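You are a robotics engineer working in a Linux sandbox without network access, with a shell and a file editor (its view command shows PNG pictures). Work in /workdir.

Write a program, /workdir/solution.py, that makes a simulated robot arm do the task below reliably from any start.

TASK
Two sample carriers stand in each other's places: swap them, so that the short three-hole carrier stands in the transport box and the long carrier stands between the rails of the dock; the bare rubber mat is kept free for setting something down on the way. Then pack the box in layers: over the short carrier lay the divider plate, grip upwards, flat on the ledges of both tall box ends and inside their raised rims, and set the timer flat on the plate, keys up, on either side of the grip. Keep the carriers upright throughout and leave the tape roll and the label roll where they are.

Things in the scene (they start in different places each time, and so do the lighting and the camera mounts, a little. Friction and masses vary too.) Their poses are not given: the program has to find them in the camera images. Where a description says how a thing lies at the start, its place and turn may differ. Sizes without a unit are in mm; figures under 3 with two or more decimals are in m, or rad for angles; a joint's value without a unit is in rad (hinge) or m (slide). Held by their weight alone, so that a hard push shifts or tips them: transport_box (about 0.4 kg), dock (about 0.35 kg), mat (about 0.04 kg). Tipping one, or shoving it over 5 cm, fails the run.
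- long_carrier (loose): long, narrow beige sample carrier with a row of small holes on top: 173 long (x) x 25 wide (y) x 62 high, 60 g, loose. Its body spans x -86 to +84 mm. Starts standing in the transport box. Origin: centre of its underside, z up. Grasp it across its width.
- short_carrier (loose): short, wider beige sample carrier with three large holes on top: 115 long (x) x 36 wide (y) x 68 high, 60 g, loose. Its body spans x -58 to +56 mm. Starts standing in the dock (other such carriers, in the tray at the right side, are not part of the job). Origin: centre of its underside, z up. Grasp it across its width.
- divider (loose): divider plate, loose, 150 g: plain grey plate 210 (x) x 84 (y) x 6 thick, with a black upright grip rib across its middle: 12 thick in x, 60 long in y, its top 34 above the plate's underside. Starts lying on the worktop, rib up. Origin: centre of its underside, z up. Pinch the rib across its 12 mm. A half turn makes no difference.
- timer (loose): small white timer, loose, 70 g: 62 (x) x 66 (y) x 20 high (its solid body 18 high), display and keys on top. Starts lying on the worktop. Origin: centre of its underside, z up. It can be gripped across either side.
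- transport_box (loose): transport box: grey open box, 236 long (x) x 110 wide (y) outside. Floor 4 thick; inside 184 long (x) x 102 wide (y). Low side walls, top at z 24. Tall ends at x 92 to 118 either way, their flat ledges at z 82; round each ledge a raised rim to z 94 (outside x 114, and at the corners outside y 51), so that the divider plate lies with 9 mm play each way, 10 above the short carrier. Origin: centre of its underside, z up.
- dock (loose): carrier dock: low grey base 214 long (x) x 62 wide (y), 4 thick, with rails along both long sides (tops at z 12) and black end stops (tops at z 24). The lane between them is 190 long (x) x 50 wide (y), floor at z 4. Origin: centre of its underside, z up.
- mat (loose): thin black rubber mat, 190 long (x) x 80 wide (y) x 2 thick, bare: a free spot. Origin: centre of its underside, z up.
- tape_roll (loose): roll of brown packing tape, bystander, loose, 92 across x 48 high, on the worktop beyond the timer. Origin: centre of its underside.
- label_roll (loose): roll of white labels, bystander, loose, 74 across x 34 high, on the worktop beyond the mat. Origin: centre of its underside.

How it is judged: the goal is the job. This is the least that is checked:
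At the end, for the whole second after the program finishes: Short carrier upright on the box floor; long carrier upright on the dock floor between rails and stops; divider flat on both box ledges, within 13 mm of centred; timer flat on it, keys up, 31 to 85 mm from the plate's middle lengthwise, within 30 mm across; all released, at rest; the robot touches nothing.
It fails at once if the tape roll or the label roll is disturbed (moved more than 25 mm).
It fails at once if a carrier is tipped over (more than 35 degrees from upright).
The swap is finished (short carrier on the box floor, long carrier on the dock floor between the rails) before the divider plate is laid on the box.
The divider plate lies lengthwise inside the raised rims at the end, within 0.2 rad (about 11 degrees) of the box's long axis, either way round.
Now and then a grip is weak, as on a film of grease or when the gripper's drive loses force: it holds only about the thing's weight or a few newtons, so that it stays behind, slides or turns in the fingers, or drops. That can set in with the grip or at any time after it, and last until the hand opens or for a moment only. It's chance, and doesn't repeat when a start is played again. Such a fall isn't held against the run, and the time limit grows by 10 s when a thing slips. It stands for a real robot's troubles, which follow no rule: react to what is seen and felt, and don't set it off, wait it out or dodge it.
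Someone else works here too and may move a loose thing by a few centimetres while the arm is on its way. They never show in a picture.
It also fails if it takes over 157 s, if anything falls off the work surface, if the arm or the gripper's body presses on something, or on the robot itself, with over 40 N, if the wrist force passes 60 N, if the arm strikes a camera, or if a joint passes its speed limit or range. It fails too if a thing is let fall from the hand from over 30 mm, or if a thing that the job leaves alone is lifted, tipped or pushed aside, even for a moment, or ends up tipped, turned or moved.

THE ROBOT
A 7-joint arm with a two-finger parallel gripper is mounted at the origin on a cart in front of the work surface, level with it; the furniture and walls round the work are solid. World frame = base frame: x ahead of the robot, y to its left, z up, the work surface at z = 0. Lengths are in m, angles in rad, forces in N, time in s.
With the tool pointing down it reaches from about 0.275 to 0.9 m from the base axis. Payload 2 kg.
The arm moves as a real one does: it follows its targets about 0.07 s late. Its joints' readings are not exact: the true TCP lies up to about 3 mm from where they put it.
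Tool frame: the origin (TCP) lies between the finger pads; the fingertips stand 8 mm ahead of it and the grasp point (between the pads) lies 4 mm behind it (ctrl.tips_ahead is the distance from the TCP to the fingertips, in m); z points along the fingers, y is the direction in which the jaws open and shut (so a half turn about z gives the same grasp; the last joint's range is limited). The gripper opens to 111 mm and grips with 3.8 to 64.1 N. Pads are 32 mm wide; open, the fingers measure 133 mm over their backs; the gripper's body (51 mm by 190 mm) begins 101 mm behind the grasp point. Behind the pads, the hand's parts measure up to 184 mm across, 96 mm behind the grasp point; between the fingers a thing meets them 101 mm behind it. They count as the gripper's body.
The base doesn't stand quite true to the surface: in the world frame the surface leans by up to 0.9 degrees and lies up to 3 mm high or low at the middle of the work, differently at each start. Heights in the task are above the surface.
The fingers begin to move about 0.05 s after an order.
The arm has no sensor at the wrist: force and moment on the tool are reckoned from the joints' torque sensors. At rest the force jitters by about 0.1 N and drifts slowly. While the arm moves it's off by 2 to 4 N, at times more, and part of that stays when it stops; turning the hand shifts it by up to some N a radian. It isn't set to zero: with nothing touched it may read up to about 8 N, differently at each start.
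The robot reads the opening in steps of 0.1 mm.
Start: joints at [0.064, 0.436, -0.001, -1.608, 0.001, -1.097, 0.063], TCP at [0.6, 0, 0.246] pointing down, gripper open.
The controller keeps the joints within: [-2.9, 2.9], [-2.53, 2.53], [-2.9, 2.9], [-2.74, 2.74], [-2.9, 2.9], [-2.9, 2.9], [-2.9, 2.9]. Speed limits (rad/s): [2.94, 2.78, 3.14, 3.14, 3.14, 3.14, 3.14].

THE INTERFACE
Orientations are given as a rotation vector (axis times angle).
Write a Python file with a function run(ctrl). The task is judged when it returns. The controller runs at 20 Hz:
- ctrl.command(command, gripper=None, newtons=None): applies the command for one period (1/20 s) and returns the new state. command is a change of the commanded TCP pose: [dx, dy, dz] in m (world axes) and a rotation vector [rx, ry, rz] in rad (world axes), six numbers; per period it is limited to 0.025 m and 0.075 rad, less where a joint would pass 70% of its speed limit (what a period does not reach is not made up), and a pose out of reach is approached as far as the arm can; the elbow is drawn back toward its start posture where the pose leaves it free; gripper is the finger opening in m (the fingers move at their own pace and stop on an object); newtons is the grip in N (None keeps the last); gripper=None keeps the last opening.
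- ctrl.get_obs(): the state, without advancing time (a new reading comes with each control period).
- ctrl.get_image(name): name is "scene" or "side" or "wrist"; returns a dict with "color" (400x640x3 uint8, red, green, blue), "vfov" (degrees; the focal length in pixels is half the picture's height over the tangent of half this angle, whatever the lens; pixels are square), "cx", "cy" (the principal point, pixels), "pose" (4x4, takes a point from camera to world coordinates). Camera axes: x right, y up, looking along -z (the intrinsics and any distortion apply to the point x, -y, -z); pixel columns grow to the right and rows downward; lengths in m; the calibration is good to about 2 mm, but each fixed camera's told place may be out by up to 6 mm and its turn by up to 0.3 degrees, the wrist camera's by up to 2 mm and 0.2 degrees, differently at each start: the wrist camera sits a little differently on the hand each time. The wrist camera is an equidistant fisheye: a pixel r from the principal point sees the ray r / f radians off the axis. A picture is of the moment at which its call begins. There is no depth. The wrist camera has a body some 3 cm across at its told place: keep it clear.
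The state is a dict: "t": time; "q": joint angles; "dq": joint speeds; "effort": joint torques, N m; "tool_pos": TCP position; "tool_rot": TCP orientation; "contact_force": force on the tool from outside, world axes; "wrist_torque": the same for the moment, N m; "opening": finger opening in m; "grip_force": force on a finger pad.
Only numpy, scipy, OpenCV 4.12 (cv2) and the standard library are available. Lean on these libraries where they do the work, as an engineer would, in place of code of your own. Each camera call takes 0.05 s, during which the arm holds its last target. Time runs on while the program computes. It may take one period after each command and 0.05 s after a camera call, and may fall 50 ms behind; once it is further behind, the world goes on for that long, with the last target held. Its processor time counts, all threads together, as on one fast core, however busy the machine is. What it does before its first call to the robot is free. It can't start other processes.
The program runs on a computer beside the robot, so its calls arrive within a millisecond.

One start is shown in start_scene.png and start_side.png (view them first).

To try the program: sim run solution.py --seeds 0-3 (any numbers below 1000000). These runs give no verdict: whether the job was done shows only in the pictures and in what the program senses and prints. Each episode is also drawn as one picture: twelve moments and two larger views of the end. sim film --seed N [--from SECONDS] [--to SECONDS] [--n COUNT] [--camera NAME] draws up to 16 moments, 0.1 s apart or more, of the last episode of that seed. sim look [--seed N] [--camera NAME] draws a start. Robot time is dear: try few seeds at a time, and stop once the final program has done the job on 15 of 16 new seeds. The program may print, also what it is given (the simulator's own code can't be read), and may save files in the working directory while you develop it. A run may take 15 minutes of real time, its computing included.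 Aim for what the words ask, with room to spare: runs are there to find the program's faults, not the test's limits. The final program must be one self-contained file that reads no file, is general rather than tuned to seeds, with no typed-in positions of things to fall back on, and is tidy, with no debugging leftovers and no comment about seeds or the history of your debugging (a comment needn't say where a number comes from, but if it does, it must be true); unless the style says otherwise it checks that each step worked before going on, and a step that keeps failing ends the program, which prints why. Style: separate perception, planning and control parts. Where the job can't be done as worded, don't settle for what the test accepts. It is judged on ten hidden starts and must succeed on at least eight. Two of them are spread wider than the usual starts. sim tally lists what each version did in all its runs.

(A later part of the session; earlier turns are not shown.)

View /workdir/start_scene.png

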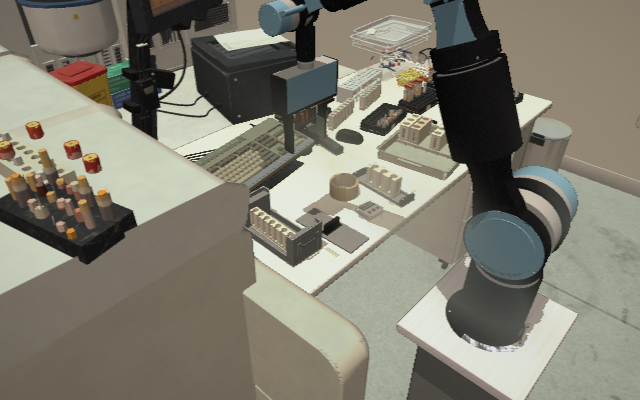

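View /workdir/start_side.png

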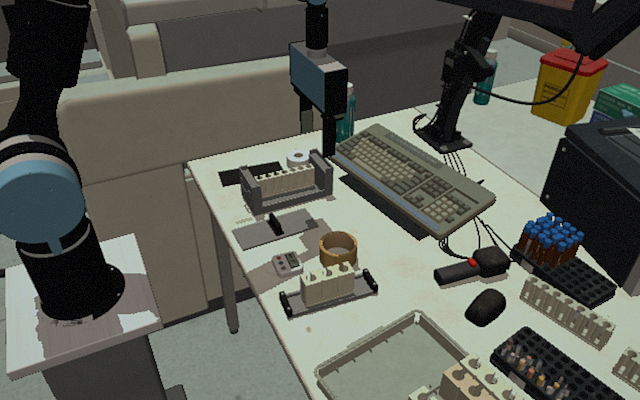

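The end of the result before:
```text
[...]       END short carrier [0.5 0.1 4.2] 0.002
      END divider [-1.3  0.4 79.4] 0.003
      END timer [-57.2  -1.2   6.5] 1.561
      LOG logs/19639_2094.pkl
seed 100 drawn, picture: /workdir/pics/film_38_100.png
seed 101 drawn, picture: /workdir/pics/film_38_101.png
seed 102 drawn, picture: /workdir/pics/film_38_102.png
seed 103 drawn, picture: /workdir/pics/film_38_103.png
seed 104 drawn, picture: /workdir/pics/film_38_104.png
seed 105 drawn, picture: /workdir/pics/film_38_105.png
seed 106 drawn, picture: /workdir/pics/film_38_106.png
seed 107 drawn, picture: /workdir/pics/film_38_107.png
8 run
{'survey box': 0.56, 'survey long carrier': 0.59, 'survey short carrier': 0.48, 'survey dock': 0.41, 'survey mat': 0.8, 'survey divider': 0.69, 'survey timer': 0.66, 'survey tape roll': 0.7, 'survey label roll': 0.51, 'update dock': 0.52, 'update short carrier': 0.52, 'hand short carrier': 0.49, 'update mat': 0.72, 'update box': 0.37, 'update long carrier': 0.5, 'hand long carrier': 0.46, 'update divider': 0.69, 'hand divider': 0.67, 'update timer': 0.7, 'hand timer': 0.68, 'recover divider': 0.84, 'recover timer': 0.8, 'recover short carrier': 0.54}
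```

```bash
cd /workdir; python3 -c "
exec(open('lg.py').read())
L=load('logs/19517_2015.pkl');T=np.array(L['ticks']);i=T[:,9].argmax();ticks(L,T[i,0]-.7,T[i,0]+.5);print();ticks(L,30.9,32)
L=load('logs/19643_2091.pkl');ticks(L,28,29.6);show(L,[11,12],'m2.png')
I=[cv2.imread(f'pics/film_38_{s}.png')[675:,600:] for s in range(100,108)]
I=[cv2.resize(i[100:350,130:480],None,fx=1.4,fy=1.4,interpolation=cv2.INTER_CUBIC) for i in I]
cv2.imwrite('m.png',np.vstack([np.hstack(I[:4]),np.hstack(I[4:])]))
"; awk '/^seed 101: /,/LOG/' out.txt | grep -E "down|hand|->"; awk '/^seed 106: /,/LOG/' out.txt | grep -E "down|hand|->"
```

View /workdir/m.png

View /workdir/m2.png

```text
67.23 [423.1 -90.8  10.2] tgt [422.7 -90.7   9.4] F [ 1.6 -8.4 -1.6] op 88.0 gf 0.0
67.28 [423.4 -90.7  10.1] tgt [422.7 -90.7   8.9] F [ 1.5 -8.2 -1.8] op 88.0 gf 0.0
67.33 [423.6 -90.6  10. ] tgt [422.7 -90.7   8.5] F [ 1.4 -7.8 -1.5] op 88.0 gf 0.0
67.38 [423.7 -90.6   9.7] tgt [422.7 -90.7   8. ] F [ 1.3 -7.9 -1.5] op 88.0 gf 0.0
67.43 [423.7 -90.7   9.2] tgt [422.7 -90.7   7.6] F [ 1.3 -8.1 -1.3] op 88.0 gf 0.0
67.48 [423.6 -90.7   8.6] tgt [422.7 -90.7   7.1] F [ 1.2 -8.2 -1.4] op 88.0 gf 0.0
67.53 [423.4 -90.7   8. ] tgt [422.7 -90.7   6.7] F [ 1.3 -8.  -1.1] op 88.0 gf 0.0
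67.58 [423.3 -90.7   7.3] tgt [422.7 -90.7   6.2] F [ 1.4 -7.8 -1.2] op 88.0 gf 0.0
67.63 [423.2 -90.7   6.7] tgt [422.7 -90.7   5.8] F [ 1.4 -7.9 -1.1] op 88.0 gf 0.0
67.68 [423.1 -90.7   6.2] tgt [422.7 -90.7   5.3] F [ 1.5 -7.9 -1.2] op 88.0 gf 0.0
67.73 [423.1 -90.7   5.7] tgt [422.7 -90.7   4.9] F [ 1.5 -7.8 -1. ] op 88.0 gf 0.0
67.78 [423.1 -90.7   5.3] tgt [422.7 -90.7   4.4] F [ 1.5 -7.8 -1. ] op 88.0 gf 0.0
67.83 [423.1 -90.7   4.8] tgt [422.7 -90.7   4. ] F [ 1.5 -7.4 -0.8] op 88.0 gf 0.0
67.88 [423.1 -90.7   4.4] tgt [422.7 -90.7   3.5] F [ 1.3 -7.2  1.1] op 88.0 gf 1.1
67.93 [423.1 -90.8   4.2] tgt [422.7 -90.7   3.1] F [-3.7 -1.6 34.8] op 88.0 gf 17.8
67.98 [423.1 -90.8   4.2] tgt [422.7 -90.7   4.9] F [-3.5 -1.8 32.4] op 88.0 gf 16.8
68.03 [423.1 -90.8   4.4] tgt [422.7 -90.7   4.9] F [ 1.4 -7.5 -0.6] op 88.0 gf 0.3
68.08 [423.2 -90.8   4.6] tgt [422.7 -90.7   4.9] F [ 1.7 -7.5 -1. ] op 88.0 gf 0.0
68.13 [423.1 -90.7   4.6] tgt [422.7 -90.7   5.2] F [ 1.8 -7.6 -1.1] op 88.0 gf 0.0
68.18 [422.8 -90.6   4.6] tgt [422.7 -90.7   6.1] F [ 1.8 -7.6 -1.1] op 88.0 gf 0.0
68.23 [422.4 -90.5   5. ] tgt [422.7 -90.7   7. ] F [ 1.7 -7.6 -1.4] op 88.0 gf 0.0
68.28 [422.1 -90.3   5.7] tgt [422.7 -90.7   7.2] F [ 1.5 -7.7 -1.3] op 88.0 gf 0.0
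68.33 [422.3 -90.3   6.6] tgt [422.7 -90.7   7.2] F [ 1.3 -7.4 -1.1] op 88.0 gf 0.0
68.38 [422.6 -90.4   7.2] tgt [422.7 -90.7   7.2] F [ 1.4 -7.3 -1.3] op 88.0 gf 0.0
68.43 [422.8 -90.5   7.4] tgt [422.7 -90.7   7.2] F [ 1.3 -7.3 -1.4] op 88.0 gf 0.0

30.93 [589.5 -28.8  47.3] tgt [589.  -29.1  46.4] F [ 3.1 -5.5 -1.9] op 24.9 gf 15.0
30.98 [589.4 -28.8  46.7] tgt [589.  -29.1  45.9] F [ 3.  -5.3 -2.3] op 24.9 gf 15.0
31.03 [589.4 -28.8  46.2] tgt [589.  -29.1  45.5] F [ 2.9 -5.5 -2.3] op 24.9 gf 15.0
31.08 [589.4 -28.8  45.8] tgt [589.  -29.1  45. ] F [ 3.3 -5.5 -2.3] op 24.9 gf 15.0
31.13 [589.4 -28.8  45.3] tgt [589.  -29.1  44.6] F [ 3.1 -5.6 -2.1] op 24.9 gf 15.0
31.18 [589.4 -29.   44.9] tgt [589.  -29.1  44.1] F [ 3.4 -5.7 -2.4] op 24.9 gf 15.0
31.23 [589.4 -29.1  44.5] tgt [589.  -29.1  43.7] F [ 3.3 -5.8 -2.5] op 24.9 gf 15.0
31.28 [589.4 -29.2  44.1] tgt [589.  -29.1  43.2] F [ 3.4 -5.4 -2.4] op 24.9 gf 15.0
31.33 [589.4 -29.3  43.6] tgt [589.  -29.1  42.8] F [ 3.4 -5.2 -2.4] op 24.9 gf 15.0
31.38 [589.4 -29.4  43.2] tgt [589.  -29.1  42.3] F [ 3.6 -5.1 -2.4] op 24.9 gf 15.0
31.43 [589.4 -29.4  42.7] tgt [589.  -29.1  41.9] F [ 3.6 -5.1 -2.5] op 24.9 gf 15.0
31.48 [589.4 -29.4  42.3] tgt [589.  -29.1  41.4] F [ 3.4 -5.  -2.5] op 24.9 gf 15.0
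31.53 [589.4 -29.5  41.8] tgt [589.  -29.1  41. ] F [ 3.4 -5.2 -2.2] op 24.9 gf 15.0
31.58 [589.4 -29.4  41.4] tgt [589.  -29.1  40.5] F [ 3.4 -5.3 -2.2] op 24.9 gf 15.0
31.63 [589.4 -29.3  40.9] tgt [589.  -29.1  40.1] F [ 3.3 -5.2 -2.3] op 24.9 gf 15.0
31.68 [589.4 -29.3  40.5] tgt [589.  -29.1  39.6] F [ 3.7 -5.3 -2.1] op 24.9 gf 15.0
31.73 [589.4 -29.2  40. ] tgt [589.  -29.1  39.2] F [ 3.6 -5.5 -1.9] op 24.9 gf 15.0
31.78 [589.4 -29.2  39.8] tgt [589.  -29.1  38.7] F [ 2.2 -3.8 15. ] op 24.9 gf 15.0
31.83 [589.4 -29.2  39.8] tgt [589.  -29.1  40.5] F [ 1.5 -3.4 15.1] op 24.9 gf 15.0
31.88 [589.4 -29.2  39.8] tgt [589.  -29.1  40.5] F [ 3.8 -5.4  0.6] op 24.9 gf 15.0
31.93 [589.4 -29.2  39.9] tgt [589.  -29.1  40.5] F [ 3.8 -5.7 -0.7] op 24.9 gf 15.0
31.98 [589.4 -29.2  39.9] tgt [589.  -29.1  40.5] F [ 3.9 -5.5 -1. ] op 24.9 gf 15.0
28.02 [ 512.9 -177.3   58.4] tgt [ 512.8 -177.3   55.1] F [ 0.2 -1.1 -0.2] op 24.9 gf 15.0
28.07 [ 512.9 -177.3   55.6] tgt [ 512.8 -177.3   52.9] F [ 0.1 -0.8 -0.1] op 24.9 gf 15.0
28.12 [ 513.  -177.4   53.3] tgt [ 512.8 -177.3   51.1] F [-0.2 -0.2 -0.2] op 24.9 gf 15.0
28.17 [ 513.  -177.4   51.5] tgt [ 512.8 -177.3   49.9] F [ 0.3  0.1 -0.3] op 24.9 gf 15.0
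28.22 [ 513.1 -177.4   50.3] tgt [ 512.8 -177.3   49.1] F [-0.2  0.2 -0.5] op 24.9 gf 15.0
28.27 [ 513.2 -177.3   49.5] tgt [ 512.8 -177.3   48.6] F [ 0.3  0.3 -0.4] op 24.9 gf 15.0
28.32 [ 513.2 -177.3   49. ] tgt [ 512.8 -177.3   48.5] F [ 0.5  0.4 -0.2] op 24.9 gf 15.0
28.37 [ 513.3 -177.3   48.9] tgt [ 512.8 -177.3   48.4] F [ 0.4  0.2 -0.2] op 24.9 gf 15.0
28.42 [ 513.4 -177.3   48.9] tgt [ 512.8 -177.3   48.4] F [ 0.4  0.2 -0.2] op 24.9 gf 15.0
28.47 [ 513.4 -177.2   48.9] tgt [ 512.8 -177.3   48. ] F [ 0.4  0.2 -0.3] op 24.9 gf 15.0
28.52 [ 513.6 -177.2   48.8] tgt [ 512.8 -177.3   47.5] F [ 0.4 -0.1  0.1] op 24.9 gf 15.0
28.57 [ 513.8 -177.3   48.6] tgt [ 512.8 -177.3   47.1] F [ 0.5 -0.2  0.1] op 24.9 gf 15.0
28.62 [ 513.8 -177.3   48.1] tgt [ 512.8 -177.3   46.6] F [ 0.6 -0.1  0.2] op 24.9 gf 15.0
28.67 [ 513.6 -177.4   47.5] tgt [ 512.8 -177.3   46.2] F [ 0.3 -0.1  0.5] op 24.9 gf 15.0
28.72 [ 513.4 -177.4   46.8] tgt [ 512.8 -177.3   45.7] F [0.5 0.1 0.3] op 24.9 gf 15.0
28.77 [ 513.3 -177.4   46.2] tgt [ 512.8 -177.3   45.3] F [0.6 0.5 0.5] op 24.9 gf 15.0
28.82 [ 513.2 -177.4   45.7] tgt [ 512.8 -177.3   44.8] F [0.6 0.4 0.6] op 24.9 gf 15.0
28.87 [ 513.2 -177.3   45.2] tgt [ 512.8 -177.3   44.4] F [0.7 0.1 0.7] op 24.9 gf 15.0
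28.92 [ 513.2 -177.3   44.7] tgt [ 512.8 -177.3   43.9] F [ 0.4 -0.   0.8] op 24.9 gf 15.0
28.97 [ 513.2 -177.3   44.3] tgt [ 512.8 -177.3   43.5] F [ 0.6 -0.1  0.7] op 24.9 gf 15.0
29.02 [ 513.2 -177.3   43.9] tgt [ 512.8 -177.3   43. ] F [ 0.6 -0.1  0.7] op 24.9 gf 15.0
29.07 [ 513.2 -177.3   43.4] tgt [ 512.8 -177.3   42.6] F [0.7 0.2 0.6] op 24.9 gf 15.0
29.12 [ 513.2 -177.3   43. ] tgt [ 512.8 -177.3   42.1] F [1.1 0.3 0.7] op 24.9 gf 15.0
29.17 [ 513.2 -177.3   42.6] tgt [ 512.8 -177.3   41.7] F [1.1 0.6 0.6] op 24.9 gf 15.0
29.22 [ 513.2 -177.3   42.1] tgt [ 512.8 -177.3   41.2] F [1.3 0.7 0.5] op 24.9 gf 15.0
29.27 [ 513.2 -177.3   41.7] tgt [ 512.8 -177.3   40.8] F [1.1 0.4 0.5] op 24.9 gf 15.0
29.32 [ 513.2 -177.3   41.2] tgt [ 512.8 -177.3   40.3] F [1.1 0.4 0.7] op 24.9 gf 15.0
29.37 [ 513.2 -177.3   40.7] tgt [ 512.8 -177.3   39.9] F [1.2 0.7 0.6] op 24.9 gf 15.0
29.42 [ 513.2 -177.3   40.3] tgt [ 512.8 -177.3   39.4] F [1.  0.7 0.6] op 24.9 gf 15.0
29.47 [ 513.2 -177.3   39.9] tgt [ 512.8 -177.3   39. ] F [1.2 1.2 5.5] op 24.9 gf 15.0
29.52 [ 513.2 -177.3   39.8] tgt [ 512.8 -177.3   40.6] F [-0.1  3.2 18. ] op 24.9 gf 15.0
29.57 [ 513.2 -177.3   39.9] tgt [ 512.8 -177.3   40.6] F [1.2 0.9 2.1] op 24.9 gf 15.0
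    [  6.7 s] short carrier -> mat
       13.5 hand short carrier v6 [ 0.599 -0.031  0.059] 0.00 s=0.56 e=26 d=[ 1.8 -1.1  0.9] r=[ 0.002 -0.017  0.001]
       15.7 hand short carrier v7 [0.498 0.272 0.055] 0.30 s=0.57 e=27 d=[ 0.4 -1.1  0.9] r=[0.002 0.001 0.001]
       18.0 down thing [ 0.6  0.1 -0.1] F [ 2.8 -6.2  0.1]
    [ 19.6 s] long carrier -> dock
       26.9 hand long carrier v11 [ 0.53  -0.321  0.118] 0.07 s=0.60 e=39 d=[ 0.5 -1.   0.5] r=[ 0.002 -0.007  0.001]
       28.6 hand long carrier v12 [ 0.59  -0.03   0.118] -0.03 s=0.57 e=35 d=[ 0.4 -1.   0.4] r=[ 0.002 -0.006  0.001]
       31.9 down thing [ 0.4 -0.1 -3.6] F [ 3.8 -5.7 -0.7]
    [ 33.6 s] short carrier -> box
       39.7 hand short carrier v16 [0.502 0.271 0.117] 0.29 s=0.55 e=25 d=[ 0.9 -1.3  0.6] r=[ 0.002 -0.012 -0.   ]
       43.5 hand short carrier v17 [ 0.535 -0.311  0.118] 0.04 s=0.55 e=25 d=[ 0.9 -1.2  0.3] r=[ 0.002 -0.012  0.001]
       46.5 down thing [ 0.4  0.  -1.1] F [ 1.3 -5.3 -0.7]
    [ 48.1 s] divider -> box
       56.0 hand divider v21 [0.524 0.107 0.118] 0.01 s=0.71 e=60 d=[ 1.2 -0.3 -0.3] r=[-0.017 -0.002  0.002]
       58.6 hand divider v22 [ 0.537 -0.36   0.118] 0.04 s=0.70 e=58 d=[ 1.3 -0.9 -0.8] r=[ 0.02  -0.002  0.001]
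       61.3 down thing [ 0.6 -0.2 -0.5] F [  1.  -12.2  -0.5]
    [ 62.7 s] timer -> divider
       68.1 down fingers [0.  0.  0.5] F [ 1.7 -7.5 -1. ]
       70.1 hand timer v26 [ 0.423 -0.092  0.136] -0.67 s=0.78 e=51 d=[ 1.3 -0.8 -1.1] r=[-0.019 -0.002 -0.003]
       72.0 hand timer v27 [ 0.478 -0.313  0.135] -1.53 s=0.71 e=46 d=[ 1.3 -1.1 -1.6] r=[-0.025 -0.001 -0.002]
       74.7 down thing [ 0.6 -0.2  0.7] F [ 3.2 -6.7 -0.1]
    [  6.7 s] short carrier -> mat
       13.5 hand short carrier v6 [ 0.524 -0.179  0.058] -0.11 s=0.51 e=23 d=[ 0.9 -1.1  0.9] r=[ 0.002 -0.009  0.001]
       15.3 hand short carrier v7 [0.538 0.134 0.059] -0.12 s=0.55 e=26 d=[-1.7 -1.1  0.1] r=[ 0.002  0.022 -0.001]
       17.6 down thing [ 0.6 -0.1 -0.3] F [ 0.9 -0.7  0.9]
    [ 19.2 s] long carrier -> dock
       25.3 hand long carrier v11 [ 0.591 -0.327  0.116] -0.04 s=0.53 e=32 d=[ 0.2 -1.   0.2] r=[ 0.002 -0.005 -0.003]
       26.4 hand long carrier v12 [ 0.518 -0.177  0.12 ] -0.08 s=0.46 e=26 d=[ 4.4 -1.   2.1] r=[ 0.002 -0.059  0.   ]
       29.6 down thing [ 0.4 -0.  -2.5] F [1.2 0.7 0.9]
    [ 31.3 s] short carrier -> box
       36.8 hand short carrier v16 [0.54  0.131 0.122] -0.12 s=0.52 e=23 d=[-0.9 -1.2  0.3] r=[ 0.002  0.013 -0.   ]
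       39.3 hand short carrier v17 [ 0.595 -0.31   0.117] 0.00 s=0.54 e=25 d=[ 1.3 -1.1  1.3] r=[ 0.002 -0.011  0.002]
       42.3 down thing [ 0.4 -0.  -0.6] F [ 0.3 -0.4  2.4]
    [ 44.0 s] divider -> box
       51.6 hand divider v21 [ 0.506 -0.028  0.121] 0.21 s=0.74 e=63 d=[-1.  -0.2 -0.2] r=[ 0.011 -0.003 -0.001]
       53.6 hand divider v22 [ 0.592 -0.26   0.118] -0.00 s=0.67 e=54 d=[-1.   0.4 -0.6] r=[-0.019  0.001 -0.003]
       56.3 down thing [ 0.6 -0.1 -0.8] F [ 4.  -3.4  0.4]
    [ 57.7 s] timer -> divider
       64.2 down fingers [ 0.   0.  -0.5] F [ 3.6 -2.9  3.1]
       66.2 hand timer v26 [0.61  0.333 0.145] 3.08 s=0.76 e=50 d=[ 1.3 -1.3 -0.7] r=[-0.029 -0.001 -0.004]
       70.7 hand timer v27 [ 0.532 -0.311  0.135] -1.58 s=0.72 e=46 d=[ 1.3 -1.4 -0.9] r=[-0.02  -0.002 -0.005]
       73.5 down thing [ 0.7 -0.2 -0.1] F [-1.3 -1.  -0.3]
```

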